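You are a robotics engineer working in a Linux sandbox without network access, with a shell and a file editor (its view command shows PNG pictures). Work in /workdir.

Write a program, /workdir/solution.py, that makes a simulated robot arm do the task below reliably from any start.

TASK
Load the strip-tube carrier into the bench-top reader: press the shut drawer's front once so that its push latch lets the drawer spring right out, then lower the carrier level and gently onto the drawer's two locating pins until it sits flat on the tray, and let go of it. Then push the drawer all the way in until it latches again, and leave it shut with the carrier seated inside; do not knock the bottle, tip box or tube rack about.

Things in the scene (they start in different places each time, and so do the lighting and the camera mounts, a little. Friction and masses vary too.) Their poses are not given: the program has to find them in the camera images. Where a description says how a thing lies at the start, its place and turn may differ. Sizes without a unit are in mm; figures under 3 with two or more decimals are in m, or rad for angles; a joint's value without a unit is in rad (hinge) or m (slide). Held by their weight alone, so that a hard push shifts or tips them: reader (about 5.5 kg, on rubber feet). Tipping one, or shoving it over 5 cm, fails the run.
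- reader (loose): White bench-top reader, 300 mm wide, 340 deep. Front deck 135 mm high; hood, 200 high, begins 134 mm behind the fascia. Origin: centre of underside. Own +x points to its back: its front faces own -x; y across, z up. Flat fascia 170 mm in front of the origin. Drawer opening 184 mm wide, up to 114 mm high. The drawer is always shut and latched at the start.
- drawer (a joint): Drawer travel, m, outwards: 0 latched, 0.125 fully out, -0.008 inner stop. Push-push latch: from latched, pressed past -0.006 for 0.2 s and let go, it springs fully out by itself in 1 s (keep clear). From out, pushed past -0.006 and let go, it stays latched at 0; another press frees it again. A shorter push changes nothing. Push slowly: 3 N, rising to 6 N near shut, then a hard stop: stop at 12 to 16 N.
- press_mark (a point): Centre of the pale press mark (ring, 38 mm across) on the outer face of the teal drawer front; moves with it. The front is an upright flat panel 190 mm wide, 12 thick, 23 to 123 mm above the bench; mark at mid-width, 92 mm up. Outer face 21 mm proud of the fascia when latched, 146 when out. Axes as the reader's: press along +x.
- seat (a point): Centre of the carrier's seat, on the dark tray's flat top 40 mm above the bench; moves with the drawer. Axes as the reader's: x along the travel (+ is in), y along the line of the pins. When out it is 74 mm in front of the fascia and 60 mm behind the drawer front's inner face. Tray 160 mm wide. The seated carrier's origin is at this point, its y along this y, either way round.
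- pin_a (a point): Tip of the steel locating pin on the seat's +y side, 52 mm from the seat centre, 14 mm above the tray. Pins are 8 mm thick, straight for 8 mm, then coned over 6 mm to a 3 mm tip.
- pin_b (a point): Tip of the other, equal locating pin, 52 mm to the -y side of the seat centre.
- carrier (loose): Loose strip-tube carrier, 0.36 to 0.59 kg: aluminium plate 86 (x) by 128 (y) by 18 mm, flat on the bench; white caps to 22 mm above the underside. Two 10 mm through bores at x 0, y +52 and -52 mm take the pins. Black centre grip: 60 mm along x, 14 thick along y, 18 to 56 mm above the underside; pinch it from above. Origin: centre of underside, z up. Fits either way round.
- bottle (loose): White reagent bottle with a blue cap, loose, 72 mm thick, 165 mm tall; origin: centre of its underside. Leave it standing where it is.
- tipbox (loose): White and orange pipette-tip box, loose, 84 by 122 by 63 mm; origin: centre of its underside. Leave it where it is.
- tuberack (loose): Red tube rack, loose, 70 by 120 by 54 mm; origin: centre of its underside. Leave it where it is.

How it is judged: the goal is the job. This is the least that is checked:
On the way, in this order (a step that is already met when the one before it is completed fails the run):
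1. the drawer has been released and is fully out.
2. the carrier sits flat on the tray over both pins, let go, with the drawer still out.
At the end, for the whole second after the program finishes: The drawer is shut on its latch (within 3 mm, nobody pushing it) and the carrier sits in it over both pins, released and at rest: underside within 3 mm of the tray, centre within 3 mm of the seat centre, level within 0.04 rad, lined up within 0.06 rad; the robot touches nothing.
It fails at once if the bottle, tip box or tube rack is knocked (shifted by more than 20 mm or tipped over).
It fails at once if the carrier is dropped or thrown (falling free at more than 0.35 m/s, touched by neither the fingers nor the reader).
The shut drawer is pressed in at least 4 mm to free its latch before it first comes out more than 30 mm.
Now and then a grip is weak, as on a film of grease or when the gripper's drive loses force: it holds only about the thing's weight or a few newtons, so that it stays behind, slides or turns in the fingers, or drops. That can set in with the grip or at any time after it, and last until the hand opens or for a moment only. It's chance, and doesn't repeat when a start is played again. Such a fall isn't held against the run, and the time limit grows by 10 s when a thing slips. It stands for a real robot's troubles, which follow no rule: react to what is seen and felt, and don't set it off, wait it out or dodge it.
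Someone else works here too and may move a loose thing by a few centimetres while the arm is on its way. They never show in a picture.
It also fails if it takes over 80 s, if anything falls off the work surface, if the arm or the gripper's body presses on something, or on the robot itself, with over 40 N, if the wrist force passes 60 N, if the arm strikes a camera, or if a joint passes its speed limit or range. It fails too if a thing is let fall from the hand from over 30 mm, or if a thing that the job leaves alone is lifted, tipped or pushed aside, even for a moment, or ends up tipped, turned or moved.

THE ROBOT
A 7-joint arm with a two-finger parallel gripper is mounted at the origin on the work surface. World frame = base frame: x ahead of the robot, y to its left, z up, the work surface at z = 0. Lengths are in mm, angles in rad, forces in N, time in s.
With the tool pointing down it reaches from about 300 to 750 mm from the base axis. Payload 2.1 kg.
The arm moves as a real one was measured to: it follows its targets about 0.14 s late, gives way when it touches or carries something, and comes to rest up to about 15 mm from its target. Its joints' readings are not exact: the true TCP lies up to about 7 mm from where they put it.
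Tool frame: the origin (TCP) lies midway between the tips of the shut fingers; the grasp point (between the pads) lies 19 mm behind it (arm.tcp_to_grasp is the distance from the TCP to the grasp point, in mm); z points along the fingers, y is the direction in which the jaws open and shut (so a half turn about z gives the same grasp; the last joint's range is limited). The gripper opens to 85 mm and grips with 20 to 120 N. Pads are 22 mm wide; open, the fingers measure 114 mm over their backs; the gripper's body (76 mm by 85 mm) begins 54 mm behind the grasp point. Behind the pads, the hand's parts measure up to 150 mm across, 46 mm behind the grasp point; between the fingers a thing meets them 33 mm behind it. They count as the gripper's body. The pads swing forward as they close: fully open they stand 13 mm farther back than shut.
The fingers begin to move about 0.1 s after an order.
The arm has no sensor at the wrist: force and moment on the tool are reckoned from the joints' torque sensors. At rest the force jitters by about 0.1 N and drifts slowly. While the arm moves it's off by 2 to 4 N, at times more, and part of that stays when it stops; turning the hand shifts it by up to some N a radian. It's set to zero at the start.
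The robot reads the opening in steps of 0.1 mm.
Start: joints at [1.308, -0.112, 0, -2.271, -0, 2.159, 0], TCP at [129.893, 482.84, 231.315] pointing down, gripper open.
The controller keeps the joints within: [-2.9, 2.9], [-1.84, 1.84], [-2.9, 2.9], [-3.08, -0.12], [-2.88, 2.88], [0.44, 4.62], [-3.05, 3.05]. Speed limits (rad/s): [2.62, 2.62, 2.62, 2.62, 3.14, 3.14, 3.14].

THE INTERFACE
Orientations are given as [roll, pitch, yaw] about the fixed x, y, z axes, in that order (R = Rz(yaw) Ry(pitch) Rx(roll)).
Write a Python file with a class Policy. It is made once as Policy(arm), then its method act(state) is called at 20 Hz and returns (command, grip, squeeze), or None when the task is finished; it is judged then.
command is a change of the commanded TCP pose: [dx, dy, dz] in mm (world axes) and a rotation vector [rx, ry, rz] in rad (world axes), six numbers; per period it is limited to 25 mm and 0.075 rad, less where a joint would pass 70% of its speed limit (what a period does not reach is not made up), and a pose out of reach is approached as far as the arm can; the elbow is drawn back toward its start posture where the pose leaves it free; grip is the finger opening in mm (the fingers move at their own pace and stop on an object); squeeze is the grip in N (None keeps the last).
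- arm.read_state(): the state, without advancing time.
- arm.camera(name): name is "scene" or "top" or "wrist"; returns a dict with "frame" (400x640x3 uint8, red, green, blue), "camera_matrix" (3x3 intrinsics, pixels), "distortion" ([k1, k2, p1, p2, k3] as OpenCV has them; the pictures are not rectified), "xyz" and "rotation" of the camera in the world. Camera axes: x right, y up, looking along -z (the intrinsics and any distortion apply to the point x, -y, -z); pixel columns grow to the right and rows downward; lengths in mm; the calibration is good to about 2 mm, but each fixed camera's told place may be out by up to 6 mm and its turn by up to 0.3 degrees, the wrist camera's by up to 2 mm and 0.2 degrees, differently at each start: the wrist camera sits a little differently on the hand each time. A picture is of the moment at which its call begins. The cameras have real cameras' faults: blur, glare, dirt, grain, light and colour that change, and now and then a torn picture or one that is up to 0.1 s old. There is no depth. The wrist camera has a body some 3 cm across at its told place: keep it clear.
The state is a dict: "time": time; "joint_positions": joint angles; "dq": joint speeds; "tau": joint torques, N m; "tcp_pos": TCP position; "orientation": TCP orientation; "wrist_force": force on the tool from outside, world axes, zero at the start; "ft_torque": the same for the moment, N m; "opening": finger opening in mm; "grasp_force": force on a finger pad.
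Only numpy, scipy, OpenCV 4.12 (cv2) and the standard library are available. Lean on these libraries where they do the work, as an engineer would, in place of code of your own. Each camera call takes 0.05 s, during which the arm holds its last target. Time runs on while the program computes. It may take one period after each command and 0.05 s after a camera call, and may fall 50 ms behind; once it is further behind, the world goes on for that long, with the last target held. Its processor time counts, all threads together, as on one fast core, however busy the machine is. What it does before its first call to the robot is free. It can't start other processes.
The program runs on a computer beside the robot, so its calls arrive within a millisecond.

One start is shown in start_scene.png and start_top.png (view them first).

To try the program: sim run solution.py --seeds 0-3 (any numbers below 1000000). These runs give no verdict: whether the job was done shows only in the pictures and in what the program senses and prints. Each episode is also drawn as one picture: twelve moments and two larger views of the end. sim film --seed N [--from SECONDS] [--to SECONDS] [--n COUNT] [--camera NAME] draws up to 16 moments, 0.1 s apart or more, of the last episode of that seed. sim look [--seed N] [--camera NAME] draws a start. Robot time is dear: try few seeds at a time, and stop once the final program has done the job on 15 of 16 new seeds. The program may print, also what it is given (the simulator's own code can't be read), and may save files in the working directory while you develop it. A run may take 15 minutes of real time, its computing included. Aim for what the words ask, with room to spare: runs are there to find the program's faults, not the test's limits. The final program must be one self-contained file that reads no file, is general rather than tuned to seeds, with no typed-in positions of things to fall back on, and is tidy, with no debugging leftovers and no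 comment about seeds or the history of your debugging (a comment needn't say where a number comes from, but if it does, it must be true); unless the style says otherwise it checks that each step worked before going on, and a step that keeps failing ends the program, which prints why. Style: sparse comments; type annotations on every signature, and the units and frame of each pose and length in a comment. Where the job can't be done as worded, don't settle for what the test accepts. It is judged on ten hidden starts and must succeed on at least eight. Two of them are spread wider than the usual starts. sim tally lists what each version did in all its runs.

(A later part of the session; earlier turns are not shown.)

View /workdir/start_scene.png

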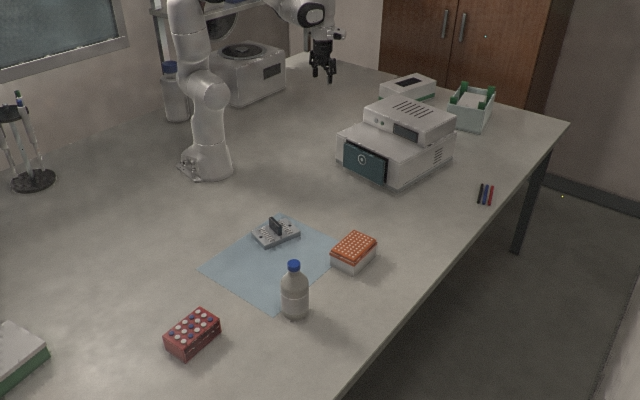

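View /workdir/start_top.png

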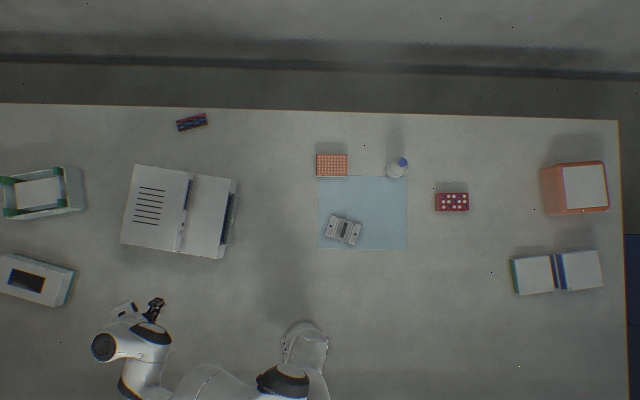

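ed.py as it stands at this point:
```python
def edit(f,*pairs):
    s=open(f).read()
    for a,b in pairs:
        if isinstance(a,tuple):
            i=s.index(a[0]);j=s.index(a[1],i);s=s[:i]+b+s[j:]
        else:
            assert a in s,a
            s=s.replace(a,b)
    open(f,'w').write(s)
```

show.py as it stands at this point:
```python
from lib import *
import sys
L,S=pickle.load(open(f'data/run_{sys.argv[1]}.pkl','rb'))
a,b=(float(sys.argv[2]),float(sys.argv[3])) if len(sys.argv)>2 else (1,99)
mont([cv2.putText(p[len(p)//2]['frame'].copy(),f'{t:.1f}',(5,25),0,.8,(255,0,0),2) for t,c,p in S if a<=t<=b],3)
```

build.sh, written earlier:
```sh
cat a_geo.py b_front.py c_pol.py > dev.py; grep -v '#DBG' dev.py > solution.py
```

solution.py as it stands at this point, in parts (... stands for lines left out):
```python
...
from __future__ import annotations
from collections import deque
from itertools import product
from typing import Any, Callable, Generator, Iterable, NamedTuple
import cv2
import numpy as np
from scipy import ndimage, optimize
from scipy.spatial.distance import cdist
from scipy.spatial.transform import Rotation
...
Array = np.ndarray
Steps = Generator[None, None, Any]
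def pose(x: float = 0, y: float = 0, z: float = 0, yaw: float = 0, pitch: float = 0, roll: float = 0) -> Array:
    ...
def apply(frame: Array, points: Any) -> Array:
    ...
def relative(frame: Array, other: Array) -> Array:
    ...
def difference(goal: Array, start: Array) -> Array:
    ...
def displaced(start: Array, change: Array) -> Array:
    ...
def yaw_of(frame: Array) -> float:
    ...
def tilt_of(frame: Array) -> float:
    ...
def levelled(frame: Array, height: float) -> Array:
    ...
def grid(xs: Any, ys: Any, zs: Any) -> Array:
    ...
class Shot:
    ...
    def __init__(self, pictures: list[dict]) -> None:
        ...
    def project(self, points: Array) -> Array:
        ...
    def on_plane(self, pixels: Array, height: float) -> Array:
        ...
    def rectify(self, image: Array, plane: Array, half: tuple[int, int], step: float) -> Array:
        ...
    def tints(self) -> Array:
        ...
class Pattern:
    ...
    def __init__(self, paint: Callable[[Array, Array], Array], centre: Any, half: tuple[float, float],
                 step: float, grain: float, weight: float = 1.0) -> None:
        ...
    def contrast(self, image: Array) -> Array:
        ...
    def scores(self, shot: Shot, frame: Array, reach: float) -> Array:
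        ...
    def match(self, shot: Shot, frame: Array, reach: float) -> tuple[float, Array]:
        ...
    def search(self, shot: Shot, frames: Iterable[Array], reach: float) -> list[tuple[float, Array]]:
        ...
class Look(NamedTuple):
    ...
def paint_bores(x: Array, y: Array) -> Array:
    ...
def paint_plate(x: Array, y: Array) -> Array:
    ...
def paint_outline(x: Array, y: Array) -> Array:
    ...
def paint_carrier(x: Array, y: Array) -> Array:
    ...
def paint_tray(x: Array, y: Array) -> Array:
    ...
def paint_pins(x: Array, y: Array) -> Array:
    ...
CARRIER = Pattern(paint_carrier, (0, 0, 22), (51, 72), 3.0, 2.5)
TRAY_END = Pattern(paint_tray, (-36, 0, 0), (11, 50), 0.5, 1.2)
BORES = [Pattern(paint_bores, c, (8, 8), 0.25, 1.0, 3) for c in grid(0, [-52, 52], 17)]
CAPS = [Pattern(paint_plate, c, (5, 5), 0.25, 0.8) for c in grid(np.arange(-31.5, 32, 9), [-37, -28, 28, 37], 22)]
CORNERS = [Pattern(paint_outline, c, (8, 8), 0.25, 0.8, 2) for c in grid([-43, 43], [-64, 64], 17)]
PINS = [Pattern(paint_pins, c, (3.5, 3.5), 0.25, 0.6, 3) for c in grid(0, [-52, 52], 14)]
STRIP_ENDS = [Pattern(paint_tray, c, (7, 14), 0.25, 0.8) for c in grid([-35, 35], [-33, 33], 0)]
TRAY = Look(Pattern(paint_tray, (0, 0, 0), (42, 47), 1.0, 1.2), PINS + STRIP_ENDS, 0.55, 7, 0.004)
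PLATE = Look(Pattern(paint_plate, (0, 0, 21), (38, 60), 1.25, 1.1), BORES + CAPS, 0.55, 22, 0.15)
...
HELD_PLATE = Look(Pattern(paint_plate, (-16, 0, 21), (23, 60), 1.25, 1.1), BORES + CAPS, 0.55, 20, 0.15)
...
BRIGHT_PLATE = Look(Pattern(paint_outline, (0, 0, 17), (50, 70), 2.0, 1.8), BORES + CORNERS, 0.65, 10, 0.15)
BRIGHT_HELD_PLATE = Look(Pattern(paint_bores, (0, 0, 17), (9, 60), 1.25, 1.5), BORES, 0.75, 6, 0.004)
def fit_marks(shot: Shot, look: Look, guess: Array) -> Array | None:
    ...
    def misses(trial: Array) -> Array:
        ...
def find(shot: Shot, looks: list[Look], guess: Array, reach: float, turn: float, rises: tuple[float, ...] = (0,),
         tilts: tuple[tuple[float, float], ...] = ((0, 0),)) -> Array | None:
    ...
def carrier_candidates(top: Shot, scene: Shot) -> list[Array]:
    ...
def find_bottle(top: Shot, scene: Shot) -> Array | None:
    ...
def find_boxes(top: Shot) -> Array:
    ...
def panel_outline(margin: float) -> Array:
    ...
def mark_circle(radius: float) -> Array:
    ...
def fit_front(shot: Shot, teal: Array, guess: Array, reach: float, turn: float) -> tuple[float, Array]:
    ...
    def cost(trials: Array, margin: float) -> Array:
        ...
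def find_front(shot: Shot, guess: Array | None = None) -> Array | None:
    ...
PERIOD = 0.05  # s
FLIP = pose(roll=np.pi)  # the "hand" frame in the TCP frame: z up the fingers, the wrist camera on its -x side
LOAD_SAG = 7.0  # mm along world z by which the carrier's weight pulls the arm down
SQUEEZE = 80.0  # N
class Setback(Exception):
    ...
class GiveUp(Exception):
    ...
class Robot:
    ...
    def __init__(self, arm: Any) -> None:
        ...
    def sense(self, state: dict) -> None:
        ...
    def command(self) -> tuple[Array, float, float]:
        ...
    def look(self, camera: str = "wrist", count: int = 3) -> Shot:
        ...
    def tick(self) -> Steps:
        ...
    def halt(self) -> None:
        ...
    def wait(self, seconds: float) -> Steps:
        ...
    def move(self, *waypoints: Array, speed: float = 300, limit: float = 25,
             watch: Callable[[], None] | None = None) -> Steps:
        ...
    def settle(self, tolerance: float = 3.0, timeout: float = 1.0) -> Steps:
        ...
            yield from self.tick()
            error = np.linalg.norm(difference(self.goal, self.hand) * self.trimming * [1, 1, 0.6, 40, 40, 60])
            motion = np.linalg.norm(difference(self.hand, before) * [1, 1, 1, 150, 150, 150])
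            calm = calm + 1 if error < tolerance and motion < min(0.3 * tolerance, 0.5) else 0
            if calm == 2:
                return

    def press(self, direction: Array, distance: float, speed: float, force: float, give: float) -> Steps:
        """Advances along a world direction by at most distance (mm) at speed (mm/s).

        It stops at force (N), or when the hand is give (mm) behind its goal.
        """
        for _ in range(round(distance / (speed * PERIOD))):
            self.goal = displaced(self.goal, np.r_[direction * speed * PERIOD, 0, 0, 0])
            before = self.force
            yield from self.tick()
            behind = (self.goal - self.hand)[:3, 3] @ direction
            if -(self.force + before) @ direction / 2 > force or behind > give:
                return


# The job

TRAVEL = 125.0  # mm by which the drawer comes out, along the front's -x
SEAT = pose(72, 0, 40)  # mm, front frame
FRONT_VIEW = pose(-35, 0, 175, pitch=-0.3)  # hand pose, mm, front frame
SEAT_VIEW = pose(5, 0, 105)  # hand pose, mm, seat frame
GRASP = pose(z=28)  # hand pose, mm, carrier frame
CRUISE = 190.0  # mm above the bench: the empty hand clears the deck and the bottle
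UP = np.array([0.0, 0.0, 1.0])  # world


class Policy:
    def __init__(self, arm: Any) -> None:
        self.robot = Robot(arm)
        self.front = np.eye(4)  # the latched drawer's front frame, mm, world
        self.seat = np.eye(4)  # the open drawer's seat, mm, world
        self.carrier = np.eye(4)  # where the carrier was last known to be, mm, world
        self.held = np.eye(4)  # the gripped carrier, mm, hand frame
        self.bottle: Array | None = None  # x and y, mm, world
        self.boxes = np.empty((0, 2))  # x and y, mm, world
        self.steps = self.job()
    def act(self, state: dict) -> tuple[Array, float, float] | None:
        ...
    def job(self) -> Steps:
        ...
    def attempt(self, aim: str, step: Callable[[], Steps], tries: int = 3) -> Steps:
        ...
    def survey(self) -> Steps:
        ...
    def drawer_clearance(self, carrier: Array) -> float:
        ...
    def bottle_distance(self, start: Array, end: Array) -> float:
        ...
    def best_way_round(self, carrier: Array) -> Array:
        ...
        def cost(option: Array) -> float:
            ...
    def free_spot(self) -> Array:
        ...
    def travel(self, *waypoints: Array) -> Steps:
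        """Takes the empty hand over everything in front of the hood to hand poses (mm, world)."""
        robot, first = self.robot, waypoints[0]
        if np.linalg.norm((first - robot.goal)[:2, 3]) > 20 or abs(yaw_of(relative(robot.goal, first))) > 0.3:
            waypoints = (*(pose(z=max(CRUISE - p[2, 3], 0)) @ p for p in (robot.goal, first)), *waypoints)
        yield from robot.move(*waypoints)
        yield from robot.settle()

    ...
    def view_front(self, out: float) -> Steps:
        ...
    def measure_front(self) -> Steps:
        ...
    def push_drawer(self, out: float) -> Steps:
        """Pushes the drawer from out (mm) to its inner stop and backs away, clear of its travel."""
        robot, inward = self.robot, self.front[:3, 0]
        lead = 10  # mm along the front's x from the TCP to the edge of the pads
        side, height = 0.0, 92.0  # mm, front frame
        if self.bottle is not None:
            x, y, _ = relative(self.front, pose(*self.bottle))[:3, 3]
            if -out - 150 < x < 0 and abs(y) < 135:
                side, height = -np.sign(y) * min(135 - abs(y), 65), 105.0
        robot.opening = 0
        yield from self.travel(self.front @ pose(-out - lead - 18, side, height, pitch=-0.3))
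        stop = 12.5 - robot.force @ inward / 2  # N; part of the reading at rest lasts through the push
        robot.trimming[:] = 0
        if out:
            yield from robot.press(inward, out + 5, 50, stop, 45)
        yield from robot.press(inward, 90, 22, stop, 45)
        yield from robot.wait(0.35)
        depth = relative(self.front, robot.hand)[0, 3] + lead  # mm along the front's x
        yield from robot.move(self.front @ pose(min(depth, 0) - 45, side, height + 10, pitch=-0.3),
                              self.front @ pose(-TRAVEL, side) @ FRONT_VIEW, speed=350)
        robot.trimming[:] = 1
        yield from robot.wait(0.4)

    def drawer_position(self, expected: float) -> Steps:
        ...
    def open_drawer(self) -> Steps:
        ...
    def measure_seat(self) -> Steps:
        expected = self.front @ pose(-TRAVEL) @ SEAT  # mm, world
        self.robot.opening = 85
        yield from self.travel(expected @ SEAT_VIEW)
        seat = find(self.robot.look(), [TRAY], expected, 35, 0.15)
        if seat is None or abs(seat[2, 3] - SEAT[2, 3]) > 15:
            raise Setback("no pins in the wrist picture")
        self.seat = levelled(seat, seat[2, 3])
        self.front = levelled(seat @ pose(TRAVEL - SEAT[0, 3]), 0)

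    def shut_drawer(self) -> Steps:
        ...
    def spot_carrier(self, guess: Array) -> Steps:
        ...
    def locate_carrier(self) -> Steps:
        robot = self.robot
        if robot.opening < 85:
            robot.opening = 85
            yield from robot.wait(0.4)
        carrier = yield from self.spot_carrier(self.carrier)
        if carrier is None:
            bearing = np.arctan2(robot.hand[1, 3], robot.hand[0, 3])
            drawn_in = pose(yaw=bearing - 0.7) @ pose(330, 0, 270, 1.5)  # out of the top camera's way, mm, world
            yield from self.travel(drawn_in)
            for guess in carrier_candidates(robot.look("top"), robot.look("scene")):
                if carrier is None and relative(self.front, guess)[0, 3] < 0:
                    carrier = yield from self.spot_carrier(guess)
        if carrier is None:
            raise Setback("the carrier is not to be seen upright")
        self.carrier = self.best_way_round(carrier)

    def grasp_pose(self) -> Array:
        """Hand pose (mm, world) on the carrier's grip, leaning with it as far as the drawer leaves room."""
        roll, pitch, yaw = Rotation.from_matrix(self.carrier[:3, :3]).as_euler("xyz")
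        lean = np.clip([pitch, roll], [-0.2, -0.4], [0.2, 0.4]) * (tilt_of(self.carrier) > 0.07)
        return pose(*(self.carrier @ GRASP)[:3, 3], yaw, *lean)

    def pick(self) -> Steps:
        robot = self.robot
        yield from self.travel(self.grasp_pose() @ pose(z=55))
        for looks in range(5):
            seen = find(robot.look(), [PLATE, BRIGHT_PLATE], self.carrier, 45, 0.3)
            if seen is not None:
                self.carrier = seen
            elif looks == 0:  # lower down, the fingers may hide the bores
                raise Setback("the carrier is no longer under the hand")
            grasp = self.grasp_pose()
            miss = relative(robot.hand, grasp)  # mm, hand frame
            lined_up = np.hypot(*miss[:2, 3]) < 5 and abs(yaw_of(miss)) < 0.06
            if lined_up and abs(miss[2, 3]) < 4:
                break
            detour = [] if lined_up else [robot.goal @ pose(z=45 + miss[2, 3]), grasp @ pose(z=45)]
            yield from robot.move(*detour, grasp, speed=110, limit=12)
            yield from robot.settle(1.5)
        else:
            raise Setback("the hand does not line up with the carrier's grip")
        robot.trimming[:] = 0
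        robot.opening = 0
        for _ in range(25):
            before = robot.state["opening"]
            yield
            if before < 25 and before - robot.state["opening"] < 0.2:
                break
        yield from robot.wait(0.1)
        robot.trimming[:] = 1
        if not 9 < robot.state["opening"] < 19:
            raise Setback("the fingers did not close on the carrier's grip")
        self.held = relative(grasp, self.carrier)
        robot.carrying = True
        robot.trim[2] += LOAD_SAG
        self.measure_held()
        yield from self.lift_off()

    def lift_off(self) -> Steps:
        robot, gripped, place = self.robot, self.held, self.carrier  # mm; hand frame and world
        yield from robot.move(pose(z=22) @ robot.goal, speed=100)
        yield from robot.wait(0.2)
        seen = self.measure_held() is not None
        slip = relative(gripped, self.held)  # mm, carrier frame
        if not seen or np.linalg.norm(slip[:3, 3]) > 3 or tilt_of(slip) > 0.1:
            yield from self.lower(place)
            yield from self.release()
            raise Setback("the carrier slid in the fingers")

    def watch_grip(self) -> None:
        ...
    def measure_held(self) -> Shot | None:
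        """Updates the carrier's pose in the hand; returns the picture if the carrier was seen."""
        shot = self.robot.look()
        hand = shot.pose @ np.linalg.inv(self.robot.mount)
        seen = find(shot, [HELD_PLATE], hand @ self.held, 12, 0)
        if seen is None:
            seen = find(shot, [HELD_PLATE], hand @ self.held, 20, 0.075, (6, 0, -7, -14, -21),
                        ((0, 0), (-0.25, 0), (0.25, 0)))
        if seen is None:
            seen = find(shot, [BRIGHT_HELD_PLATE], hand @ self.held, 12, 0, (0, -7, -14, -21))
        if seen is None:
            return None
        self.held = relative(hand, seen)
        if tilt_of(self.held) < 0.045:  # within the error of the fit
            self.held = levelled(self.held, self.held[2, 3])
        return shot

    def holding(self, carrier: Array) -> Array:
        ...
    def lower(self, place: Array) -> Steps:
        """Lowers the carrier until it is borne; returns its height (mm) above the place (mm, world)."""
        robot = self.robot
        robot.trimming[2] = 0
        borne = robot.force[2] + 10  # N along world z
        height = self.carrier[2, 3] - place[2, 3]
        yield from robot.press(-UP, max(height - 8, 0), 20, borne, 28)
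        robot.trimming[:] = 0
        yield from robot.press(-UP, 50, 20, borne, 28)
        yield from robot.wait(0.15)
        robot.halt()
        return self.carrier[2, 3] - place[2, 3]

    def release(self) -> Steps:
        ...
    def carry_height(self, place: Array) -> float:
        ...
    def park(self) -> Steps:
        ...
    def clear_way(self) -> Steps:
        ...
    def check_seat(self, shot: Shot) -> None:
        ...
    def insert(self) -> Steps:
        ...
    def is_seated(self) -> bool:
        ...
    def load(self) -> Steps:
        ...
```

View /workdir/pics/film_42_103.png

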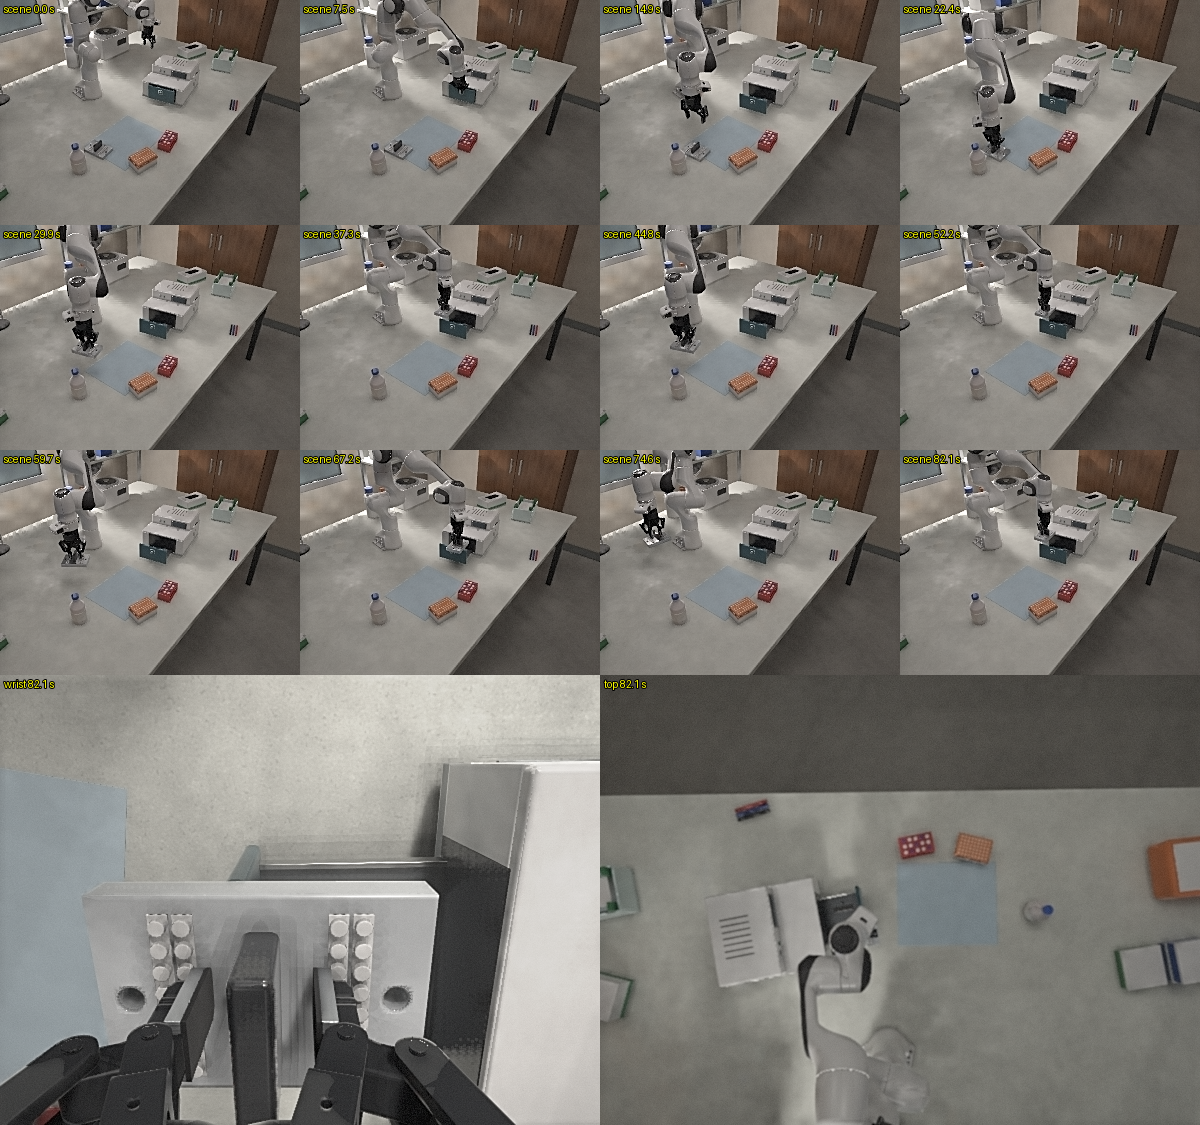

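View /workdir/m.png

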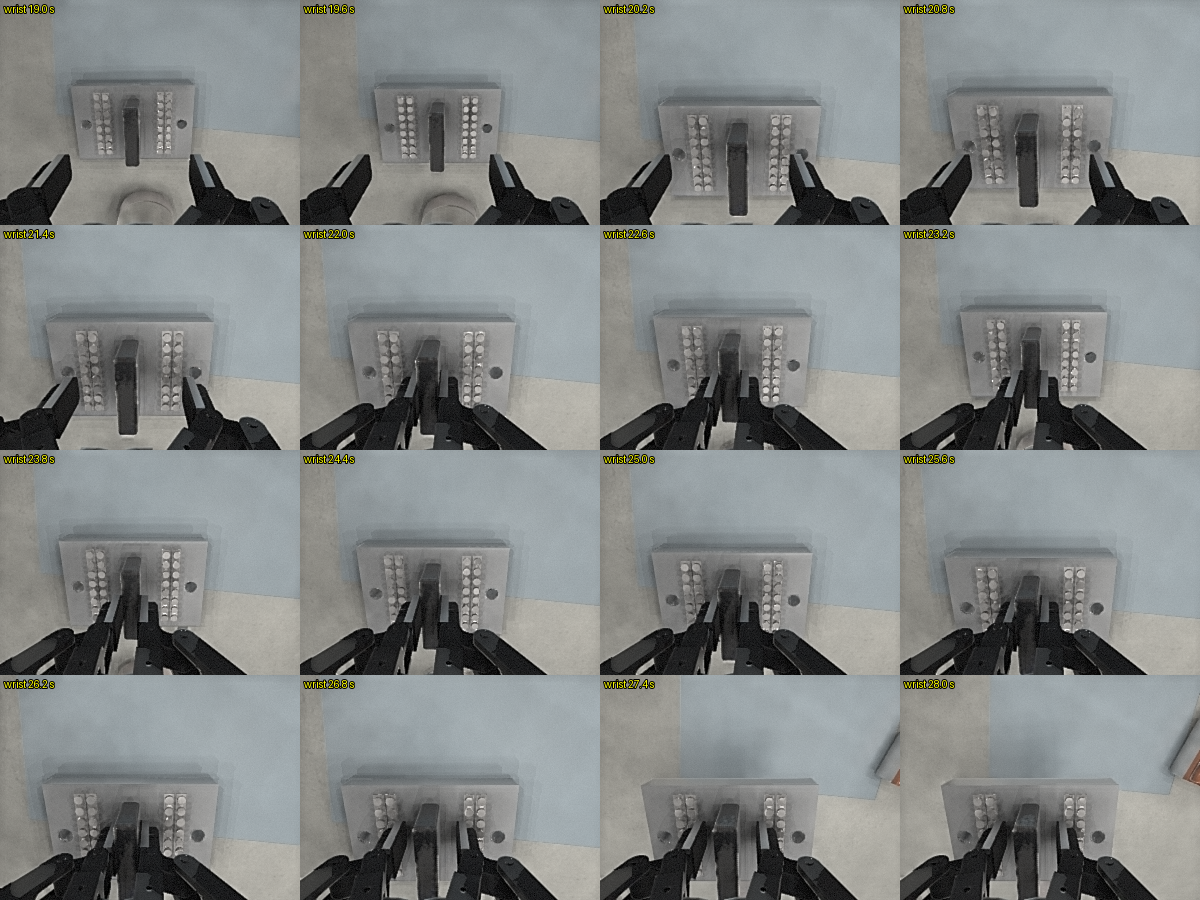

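```bash
cd /workdir; python3 - <<'E'
from ed import edit
edit('c_pol.py',
(("    def press(self","# The job"),'''    def press(self, direction: Array, distance: float, speed: float, force: float, give: float) -> Steps:
        """Advances along a world direction at speed (mm/s) until the hand has gone distance (mm).

        It stops sooner at force (N), or when the hand is give (mm) behind its goal.
        """
        start = self.hand  # mm, world
        while (self.hand - start)[:3, 3] @ direction < distance:
            self.goal = displaced(self.goal, np.r_[direction * speed * PERIOD, 0, 0, 0])
            before = self.force
            yield from self.tick()
            behind = (self.goal - self.hand)[:3, 3] @ direction
            if -(self.force + before) @ direction / 2 > force or behind > give:
                return

    def open_hand(self) -> Steps:
        """Opens a little and draws back before opening wide, or the fingers could wedge between the caps."""
        self.opening = min(max(self.state["opening"] + 10, 24), 85)
        yield from self.wait(0.3)
        yield from self.move(self.goal @ pose(z=25), speed=120)
        yield from self.wait(0.2)
        self.opening = 85
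        for _ in range(30):
            yield from self.tick()
            if self.state["opening"] > 65:
                return
        self.opening = 24
        raise Setback("the fingers do not open")


'''),
("robot.press(inward, out + 5, 50, stop, 45)","robot.press(inward, out - 15, 50, stop, 45)"),
("max(height - 8, 0), 20, borne, 28)","height - 13, 20, borne, 28)"),
("robot.press(-UP, 50, 20, borne, 28)","robot.press(-UP, self.carrier[2, 3] - place[2, 3] + 4, 20, borne, 28)"),
("""        robot.opening = 85
        yield from robot.wait(0.4)

    def carry""","""        yield from robot.open_hand()

    def carry"""),
("""            robot.opening = 85
            yield from robot.wait(0.4)
""","""            yield from robot.open_hand()
"""))
E
cat > inj.py <<'E'

class Policy(Policy):
    fired=None;over=False
    def act(s,st):
        if not hasattr(s,'mode'):
            x=s.robot.arm.camera('scene')['xyz'][0]
            s.mode={1296.624:'behind',1295.847:'pins',1293.419:'hover',1280.109:'edge'}[round(x,3)];print('MODE',s.mode)
        out=super().act(st)
        if out is None: return None
        r=s.robot;rel=relative(s.seat,s.carrier)[:3,3]
        if r.carrying and s.fired is None:
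            if s.mode=='behind' and r.goal[2,3]-r.hand[2,3]>6 or s.mode=='edge' and rel[0]>-60 or s.mode=='hover' and np.hypot(*rel[:2])<30 and rel[2]<105 or s.mode=='pins' and np.hypot(*rel[:2])<30 and rel[2]<16: s.fired=st['time'];print('FIRE',st['time'],rel)
        if s.fired is not None and (out[1]>0 or s.mode in('hover','edge') and st['time']>s.fired+.25): s.over=True
        if s.fired is not None and not s.over: return out[0],16.5,out[2]
        return out
    def holding(s,c):
        if s.mode=='pins' and s.fired is None: c=c@pose(0,8)
        return super().holding(c)
E
sh build.sh; cat dev.py inj.py > dev_inj.py; sim run dev_inj.py --seeds 1-4 > inj.log; awk '/^seed [0-9]+:/{s=$2;sub(":","",s)} /DUMP/{print "mv",$2,"data/run_i" s ".pkl"}' inj.log | sh; grep -vE "look |cands|bottle|front|WEAK|held|HELD" inj.log | cut -c1-130
```

```text
seed 1: ran (55.58 s, 0.33 s of it while the program computed)
  peaks (forces smoothed over 0.04 s; joint_speed as a share of its limit): {'wrist_N': 15.22, 'joint_speed': 0.37}
  printed:
    MODE edge
    == find the reader and the carrier 0.1
    == open the drawer 4.4
      pushed 1.8398986038271072 11.579289196877838 11.885825009055196 [-8.16  -2.035 92.641] [18.2  0.  92. ]
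    == find the pins 11.4
      fit TRAY 10.0 [602.7  81.9  44.4] [-0.001  0.001  1.807] [0.91 0.85 0.97 0.97 0.84 0.83]
    == seat the carrier 13.5
      fit PLATE 38.0 [ 478.5 -283.5    6.6] [-0.011 -0.007 -0.739] [0.89 0.91 0.85 0.8  0.78 0.8 ]
      seated? [-326.097  206.332  -37.865   -0.013    0.011   -2.546]
      fit PLATE 38.0 [ 478.8 -283.8    4.9] [-0.005 -0.018 -0.738] [0.82 0.93 0.79 0.79 0.72 0.79]
      fit PLATE 36.0 [ 478.8 -283.7    4.4] [-0.001 -0.015 -0.738] [0.73 0.86 0.8  0.8  0.7  0.76]
      gripped 21.8833 12.705 79.7998058795929
    FIRE 25.4333 [-56.083  55.413 116.767]
    At 25.9 s, trying to seat the carrier: the carrier slipped out of the fingers.
    == seat the carrier 25.9
      fit PLATE 38.0 [584.7  76.8  54.6] [0.118 0.009 1.709] [0.98 0.96 0.74 0.81 0.76 0.78]
      seated? [-0.791 18.665 10.157  0.118  0.003 -0.099]
      fit PLATE 38.0 [584.9  76.6  54.4] [0.123 0.013 1.709] [0.98 0.98 0.67 0.78 0.81 0.78]
      fit PLATE 33.0 [584.8  76.6  53.7] [0.129 0.016 1.711] [0.95 0.92 0.55 0.67 0.86 0.54]
      gripped 32.7833 12.705 78.05713891983032
      trayend 0.9045785665512085 [ 0. -0.  0.]
      aligned 38.2833 [ 1.013  0.165 -2.231 -0.     0.    -0.   ]
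      lowered 40.3333 [ 1.257  0.145  2.034 -0.     0.003  0.001] [-4.429  3.179  6.87 ] -4.507594845525105 [ -1.329  -0.15  -13.0
      fit PLATE 38.0 [603.7  81.8  46.3] [-0.017  0.016  1.813] [0.98 0.97 0.77 0.78 0.74 0.74]
      seated? [-0.379 -0.974  1.816 -0.017  0.016  0.005]
    == shut the drawer 43.3
      pushed 8.421104013768877 12.538594907239409 13.528411209279245 [-1.579 -7.703 93.386] [30.1  0.  92. ]
    Done: the carrier is seated and the drawer is latched.
    DUMP data/r_1799218071791497250.pkl
seed 2: ran (53.44 s, 0.54 s of it while the program computed)
  peaks (forces smoothed over 0.04 s; joint_speed as a share of its limit): {'wrist_N': 14.11, 'joint_speed': 0.46}; upsets: ['car
  printed:
    MODE behind
    == find the reader and the carrier 0.1
    == open the drawer 3.5
      pushed 5.28146908838404 12.758011441136492 13.50511083089446 [-4.719  0.498 96.23 ] [12.7  0.  92. ]
    == find the pins 9.4
      fit TRAY 10.0 [462.  130.4  42.6] [-0.001 -0.003  1.376] [0.93 0.96 0.99 0.99 0.99 0.97]
    == seat the carrier 11.4
      fit PLATE 38.0 [ 512.8 -147.1    5.8] [-0.019  0.01   1.798] [0.89 0.78 0.9  0.8  0.84 0.85]
      seated? [-262.403 -103.511  -36.822   -0.021    0.005    0.422]
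      fit PLATE 36.0 [ 513.3 -147.2    4.9] [-0.004  0.016  1.797] [0.97 0.92 0.76 0.74 0.72 0.73]
      fit PLATE 37.0 [ 513.5 -147.     4.1] [-0.001  0.017  1.799] [0.9  0.85 0.77 0.69 0.78 0.74]
      gripped 18.5833 12.705 80.02387762069702
    FIRE 18.8833 [-261.24  -105.704  -38.548]
      lowered 21.3833 [ -4.539   3.393 -15.489   0.016   0.006  -0.01 ] [2.293 0.648 1.679] -3.1752546063955993 [  2.809  -0.946 -
    At 22.8 s, trying to seat the carrier: the carrier slid in the fingers.
    == seat the carrier 22.8
      fit PLATE 38.0 [ 511.1 -146.6    6.2] [-0.015 -0.006  1.794] [0.9  0.72 0.71 0.83 0.85 0.81]
      seated? [-262.276 -101.73   -36.423   -0.013   -0.009    0.417]
      fit PLATE 38.0 [ 511.7 -147.     5.1] [-0.006  0.024  1.794] [0.95 0.93 0.86 0.78 0.82 0.89]
      fit PLATE 37.0 [ 512.  -146.5    4.1] [-0.005  0.02   1.794] [0.89 0.85 0.73 0.67 0.77 0.79]
      gripped 29.0833 12.705 79.90130424499512
      trayend 0.9741397500038147 [-0.5 -0.5  0. ]
      aligned 36.4333 [ 1.098  0.017 -1.763 -0.002  0.    -0.002]
      lowered 38.5333 [ 1.55   0.343  1.368  0.001 -0.006 -0.002] [-3.124 -2.092  6.984] -4.635811457879863 [ -1.39   -0.33  -13.3
      fit PLATE 38.0 [462.9 130.5  44.9] [-0.002  0.017  1.378] [0.97 0.95 0.93 0.85 0.82 0.81]
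      seated? [ 0.253 -0.852  2.255 -0.002  0.017  0.002]
    == shut the drawer 41.5
      pushed 7.991785470421943 12.109422144096209 13.626089700228063 [-2.008  0.687 94.138] [24.9  0.  92. ]
    Done: the carrier is seated and the drawer is latched.
    DUMP data/r_1799218066332664863.pkl
seed 3: ran (72.04 s, 0.84 s of it while the program computed)
  peaks (forces smoothed over 0.04 s; joint_speed as a share of its limit): {'wrist_N': 14.86, 'joint_speed': 0.4}; upsets: ['carr
  printed:
    MODE pins
    == find the reader and the carrier 0.1
    == open the drawer 4.0
      pushed 5.9516632350254595 13.063646865691029 14.169769435333562 [-4.048 -0.203 95.206] [23.7 -0.  92. ]
    == find the pins 11.0
      fit TRAY 10.0 [578.4  85.   44.9] [-0.001 -0.002  1.625] [0.91 0.9  0.94 0.94 0.93 0.84]
    == seat the carrier 13.1
      fit PLATE 37.0 [ 423.3 -141.8    6.8] [-0.002  0.024  1.485] [0.91 0.84 0.85 0.51 0.81 0.9 ]
      seated? [-218.161  167.049  -38.159   -0.       0.024   -0.14 ]
      fit PLATE 38.0 [ 423.8 -141.2    5.2] [-0.019  0.03   1.477] [0.95 0.9  0.88 0.81 0.7  0.73]
      fit PLATE 35.0 [ 423.9 -141.     4.4] [-0.01   0.016  1.478] [0.85 0.81 0.7  0.67 0.77 0.81]
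      gripped 20.525 12.705 79.97021198272705
      trayend 0.8147479295730591 [-0.  -0.5  0. ]
      aligned 26.975 [-7.526 -1.506 -5.018 -0.005 -0.001  0.002]
    FIRE 27.875 [-0.93  11.138 15.983]
      lowered 29.175 [-9.23  -0.445  4.045  0.    -0.     0.   ] [-1.737 -0.855  2.539] -6.521524247602394 [  1.252   0.018 -18.04
      fit PLATE 35.0 [570.4  70.5  56.8] [-0.019 -0.24   1.623] [0.96 0.94 0.7  0.68 0.53 0.55]
      seated? [-14.074   8.757  11.837  -0.019  -0.24   -0.004]
    At 32.1 s, trying to seat the carrier: the carrier does not sit flat over both pins.
    == seat the carrier 32.1
      fit PLATE 38.0 [570.1  70.9  56.4] [-0.022 -0.25   1.621] [0.95 0.87 0.67 0.59 0.69 0.66]
      seated? [-13.667   9.     11.509  -0.022  -0.25   -0.006]
      fit PLATE 26.0 [570.3  70.   55.8] [-0.028 -0.211  1.612] [0.96 0.91 0.56 0.39 0.51 0.5 ]
      gripped 38.375 12.584 77.89535522460938
      lowered 41.7333 [-2.527  0.309 -0.166 -0.012  0.005 -0.002] [-3.664  2.503  4.202] -7.206476006363633 [  3.271  -1.132 -24.2
    At 43.2 s, trying to seat the carrier: the carrier slid in the fingers.
    == seat the carrier 43.2
      fit PLATE 37.0 [567.6  70.   56.1] [-0.026 -0.216  1.621] [0.98 0.87 0.64 0.66 0.62 0.66]
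      seated? [-14.409  11.558  11.229  -0.026  -0.216  -0.007]
      fit PLATE 26.0 [567.5  70.3  55.7] [-0.025 -0.245  1.616] [0.97 0.92 0.55 0.34 0.47 0.48]
      gripped 49.2833 12.705 77.97642588615417
      trayend 0.8836646676063538 [-0.  -0.5  0. ]
      aligned 54.7083 [ 0.796 -0.49  -1.052  0.001 -0.    -0.002]
      lowered 57.4583 [ 1.084  0.772  1.649  0.004 -0.013  0.001] [-2.437 -1.879  4.53 ] -6.204532474861246 [ -0.746  -0.658 -26.6
      fit PLATE 34.0 [579.1  84.9  47. ] [-0.013  0.008  1.629] [0.98 0.97 0.7  0.74 0.77 0.78]
      seated? [-0.226 -0.742  2.061 -0.013  0.008  0.004]
    == shut the drawer 59.8
      pushed 9.40956634434124 12.918450842490163 13.878753444303667 [-0.59  -6.835 94.214] [27.6 -0.  92. ]
    Done: the carrier is seated and the drawer is latched.
    DUMP data/r_1799218116311407857.pkl
seed 4: ran (52.03 s, 0.48 s of it while the program computed)
  peaks (forces smoothed over 0.04 s; joint_speed as a share of its limit): {'wrist_N': 13.56, 'joint_speed': 0.47}
  printed:
    MODE hover
    == find the reader and the carrier 0.1
    == open the drawer 3.3
      pushed 7.418581678471299 12.353603242359336 13.138575273561742 [-2.581  0.131 95.253] [16. -0. 92.]
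    == find the pins 9.3
      fit TRAY 10.0 [478.4 149.7  41.5] [-0.    -0.003  1.373] [0.91 0.92 0.89 0.78 0.9  0.77]
    == seat the carrier 11.3
      fit PLATE 38.0 [ 504.  -125.6    4.7] [-0.005 -0.009  0.443] [0.86 0.79 0.75 0.84 0.76 0.84]
      seated? [-264.881  -79.133  -36.77    -0.008   -0.006   -0.93 ]
      fit PLATE 38.0 [ 504.1 -125.7    3.6] [-0.003  0.002  0.443] [0.95 0.78 0.89 0.76 0.76 0.79]
      fit PLATE 38.0 [ 504.1 -125.9    2.9] [-0.006  0.01   0.441] [0.77 0.68 0.81 0.76 0.8  0.77]
      gripped 18.55 12.705 79.29253578186035
      trayend 0.7808353900909424 [ 0.  -0.5  0. ]
    FIRE 23.05 [  5.648  -2.911 103.635]
    At 23.6 s, trying to seat the carrier: the carrier slipped out of the fingers.
    == seat the carrier 23.6
      fit PLATE 38.0 [491.8 176.6  51.8] [-0.009  0.207  1.392] [0.94 0.9  0.84 0.84 0.84 0.71]
      seated? [29.027 -7.871 10.287 -0.011  0.207  0.02 ]
      fit PLATE 36.0 [492.3 177.2  52.1] [-0.006  0.175  1.396] [0.94 0.91 0.66 0.73 0.62 0.72]
      fit PLATE 33.0 [492.2 176.4  51.5] [-0.005  0.208  1.395] [0.71 0.53 0.72 0.7  0.78 0.79]
      gripped 30.2667 12.705 78.09828400611877
      trayend 0.7330002784729004 [ 0. -0.  0.]
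      aligned 35.2667 [-0.355  0.149 -0.925  0.    -0.     0.002]
      lowered 37.3667 [ 0.967  0.24   1.444  0.002 -0.002  0.   ] [-3.735 -1.039  6.768] -4.899692304624789 [ -0.905  -0.193 -13.4
      fit PLATE 34.0 [479.  149.6  44.1] [-0.002 -0.004  1.376] [0.99 0.95 0.66 0.69 0.79 0.84]
      seated? [ 0.043 -0.59   2.672 -0.002 -0.004  0.003]
    == shut the drawer 40.1
      pushed 8.986640955698263 12.257054267087538 13.79718351628177 [-1.013  0.267 95.754] [26.8  0.  92. ]
    Done: the carrier is seated and the drawer is latched.
    DUMP data/r_1799218075188921775.pkl
seed 1 drawn, picture: /workdir/pics/film_46_1.png
seed 2 drawn, picture: /workdir/pics/film_46_2.png
seed 3 drawn, picture: /workdir/pics/film_46_3.png
seed 4 drawn, picture: /workdir/pics/film_46_4.png
4 run
```

```bash
cd /workdir; grep -A9 "gripped 38.375" inj.log | cut -c1-140; grep -v WEAK inj.log | grep -A9 "gripped 18.5833" | cut -c1-140; python3 show.py i3 35 42
```

View /workdir/m.png

```text
      gripped 38.375 12.584 77.89535522460938
    look wrist 38.4 err [-0.825  0.999  2.265  0.003 -0.003 -0.004] F [ 1.6 -1.5 -2.2]
    look wrist 39.5 err [-2.582  1.639 -1.719  0.008 -0.002  0.004] F [-0.6  0.5 -7.2]
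      fit HELD_PLATE 24.0 [568.7  71.   68.6] [-0.039 -0.217  1.616] [0.98 0.98 0.49 0.54 0.51 0.48]
      held [ -2.158  -0.655 -36.095  -0.009  -0.009  -0.003] 84.2 11.979
      lowered 41.7333 [-2.527  0.309 -0.166 -0.012  0.005 -0.002] [-3.664  2.503  4.202] -7.206476006363633 [  3.271  -1.132 -24.251]
    At 43.2 s, trying to seat the carrier: the carrier slid in the fingers.
    == seat the carrier 43.2
    look wrist 44.7 err [-4.303 -0.15  -1.101 -0.002  0.007 -0.   ] F [-0.6 -0.5 -1.5]
      fit PLATE 37.0 [567.6  70.   56.1] [-0.026 -0.216  1.621] [0.98 0.87 0.64 0.66 0.62 0.66]
      gripped 18.5833 12.705 80.02387762069702
    look wrist 18.6 err [ 1.53   0.548 -1.427  0.005 -0.    -0.001] F [-1.3  0.4  1.1]
      fit HELD_PLATE 31.0 [ 515.3 -146.4    3.9] [-0.014  0.014  1.789] [0.98 0.97 0.83 0.76 0.67 0.79]
      held [ -0.513  -0.645 -27.59   -0.013   0.02   -0.007] 80.0 12.705
    FIRE 18.8833 [-261.24  -105.704  -38.548]
    look wrist 19.5 err [ 4.772 -1.68   1.593  0.003 -0.     0.007] F [ 0.1  0.3 -3.2]
      fit HELD_PLATE 33.0 [ 516.7 -146.2    4.5] [-0.012  0.028  1.797] [0.97 0.96 0.81 0.8  0.8  0.75]
      held [  2.449   0.754 -52.621  -0.01    0.031  -0.007] 0.4 16.456
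      lowered 21.3833 [ -4.539   3.393 -15.489   0.016   0.006  -0.01 ] [2.293 0.648 1.679] -3.1752546063955993 [  2.809  -0.946 -16.373]
    At 22.8 s, trying to seat the carrier: the carrier slid in the fingers.
```

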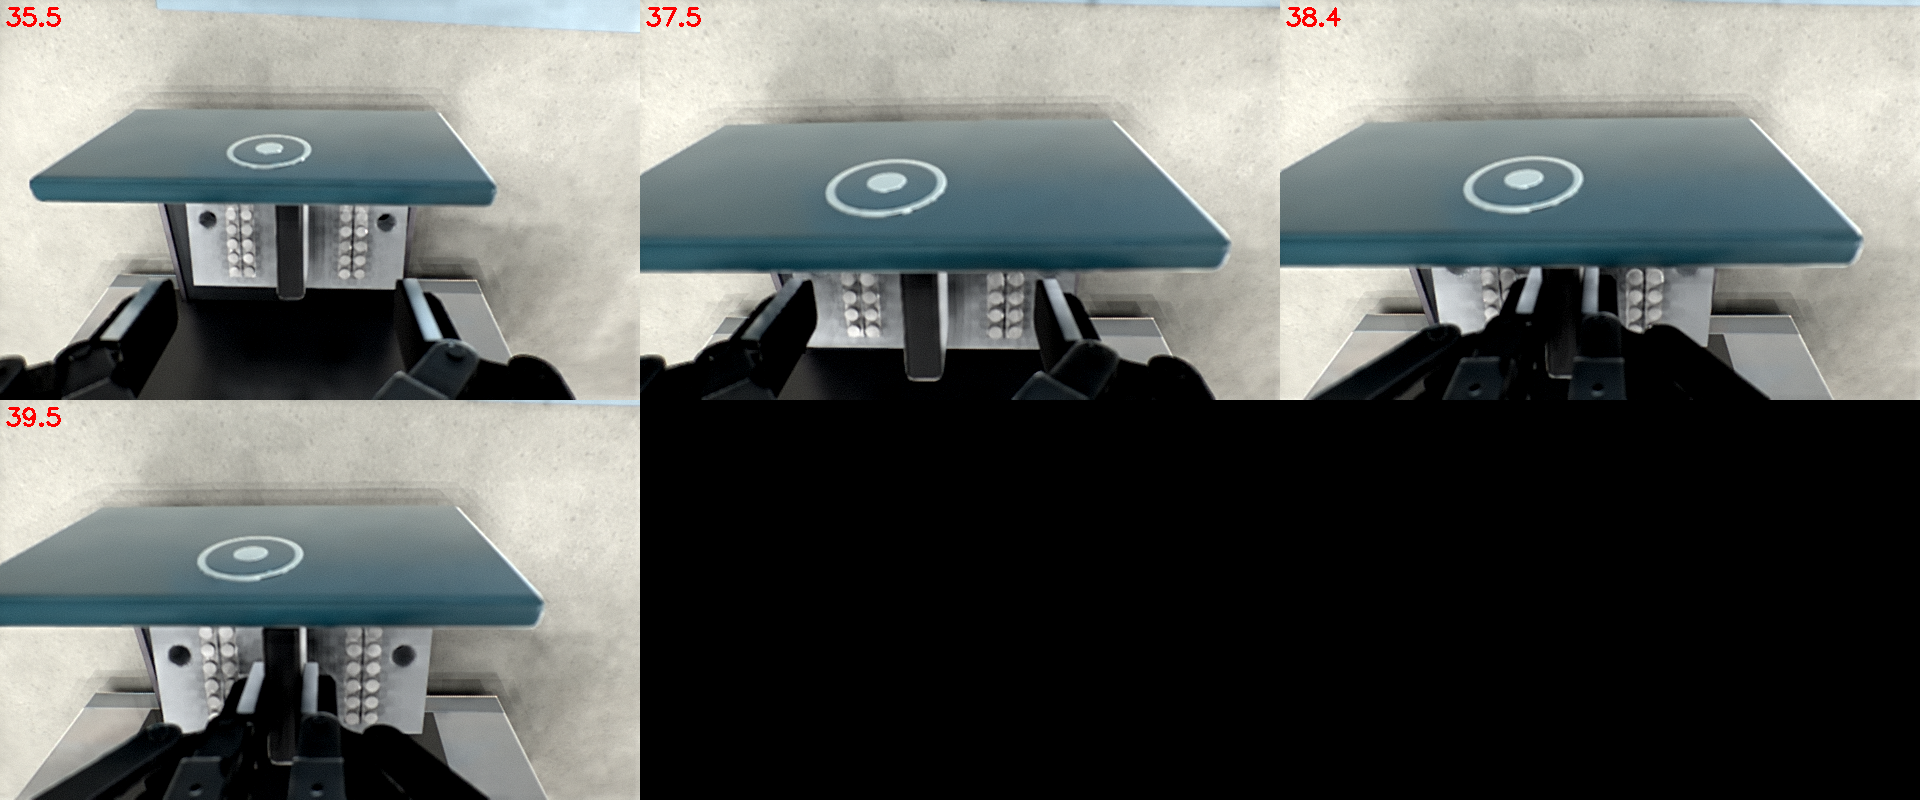

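```bash
cd /workdir; python3 - <<'E'
from ed import edit
edit('c_pol.py',
("[-0.2, -0.4], [0.2, 0.4]","[-0.12, -0.4], [0.2, 0.4]"),
("            elif looks == 0:  # lower down, the fingers may hide the bores\n","            elif looks == 0 and self.drawer_clearance(self.carrier) > 0:  # else the fingers or drawer may hide it\n"),
("        seen = self.measure_held() is not None\n","        self.measure_held()\n"),("if not seen or np.linalg","if np.linalg"),
("""self.held[2, 3])
        return shot""","""self.held[2, 3])
        self.carrier = self.robot.hand @ self.held
        return shot"""))
E
sh build.sh; awk 'length>120' solution.py; sim run solution.py --seeds 200-207 | tee f1.log | grep -v printed
```

```text
seed 200: ran (44.09 s, 0.24 s of it while the program computed)
  peaks (forces smoothed over 0.04 s; joint_speed as a share of its limit): {'wrist_N': 14.65, 'joint_speed': 0.46}
    Done: the carrier is seated and the drawer is latched.
seed 201: ran (44.28 s, 0.28 s of it while the program computed)
  peaks (forces smoothed over 0.04 s; joint_speed as a share of its limit): {'wrist_N': 13.81, 'joint_speed': 0.46}
    Done: the carrier is seated and the drawer is latched.
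seed 202: ran (47.78 s, 0.28 s of it while the program computed)
  peaks (forces smoothed over 0.04 s; joint_speed as a share of its limit): {'wrist_N': 15.72, 'joint_speed': 0.44}
    Done: the carrier is seated and the drawer is latched.
seed 203: ran (43.2 s, 0.25 s of it while the program computed)
  peaks (forces smoothed over 0.04 s; joint_speed as a share of its limit): {'wrist_N': 14.16, 'joint_speed': 0.46}; upsets: ['carrier was moved 23 mm at 15.7 s']
    Done: the carrier is seated and the drawer is latched.
seed 204: ran (43.73 s, 0.33 s of it while the program computed)
  peaks (forces smoothed over 0.04 s; joint_speed as a share of its limit): {'wrist_N': 12.39, 'joint_speed': 0.44}
    Done: the carrier is seated and the drawer is latched.
seed 205: ran (44.42 s, 0.22 s of it while the program computed)
  peaks (forces smoothed over 0.04 s; joint_speed as a share of its limit): {'wrist_N': 13.13, 'joint_speed': 0.45}; upsets: ['carrier was moved 21 mm at 8.9 s']
    Done: the carrier is seated and the drawer is latched.
seed 206: ran (44.53 s, 0.23 s of it while the program computed)
  peaks (forces smoothed over 0.04 s; joint_speed as a share of its limit): {'wrist_N': 14.37, 'joint_speed': 0.45}; upsets: ['carrier was moved 22 mm at 15.0 s']
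    Done: the carrier is seated and the drawer is latched.
seed 207: ran (65.75 s, 0.45 s of it while the program computed)
  peaks (forces smoothed over 0.04 s; joint_speed as a share of its limit): {'wrist_N': 12.15, 'joint_speed': 0.45}; upsets: ['carrier was moved 16 mm at 2.7 s']
    Done: the carrier is seated and the drawer is latched.
seed 200 drawn, picture: /workdir/pics/film_54_200.png
seed 201 drawn, picture: /workdir/pics/film_54_201.png
seed 202 drawn, picture: /workdir/pics/film_54_202.png
seed 203 drawn, picture: /workdir/pics/film_54_203.png
seed 204 drawn, picture: /workdir/pics/film_54_204.png
seed 205 drawn, picture: /workdir/pics/film_54_205.png
seed 206 drawn, picture: /workdir/pics/film_54_206.png
seed 207 drawn, picture: /workdir/pics/film_54_207.png
8 run
```

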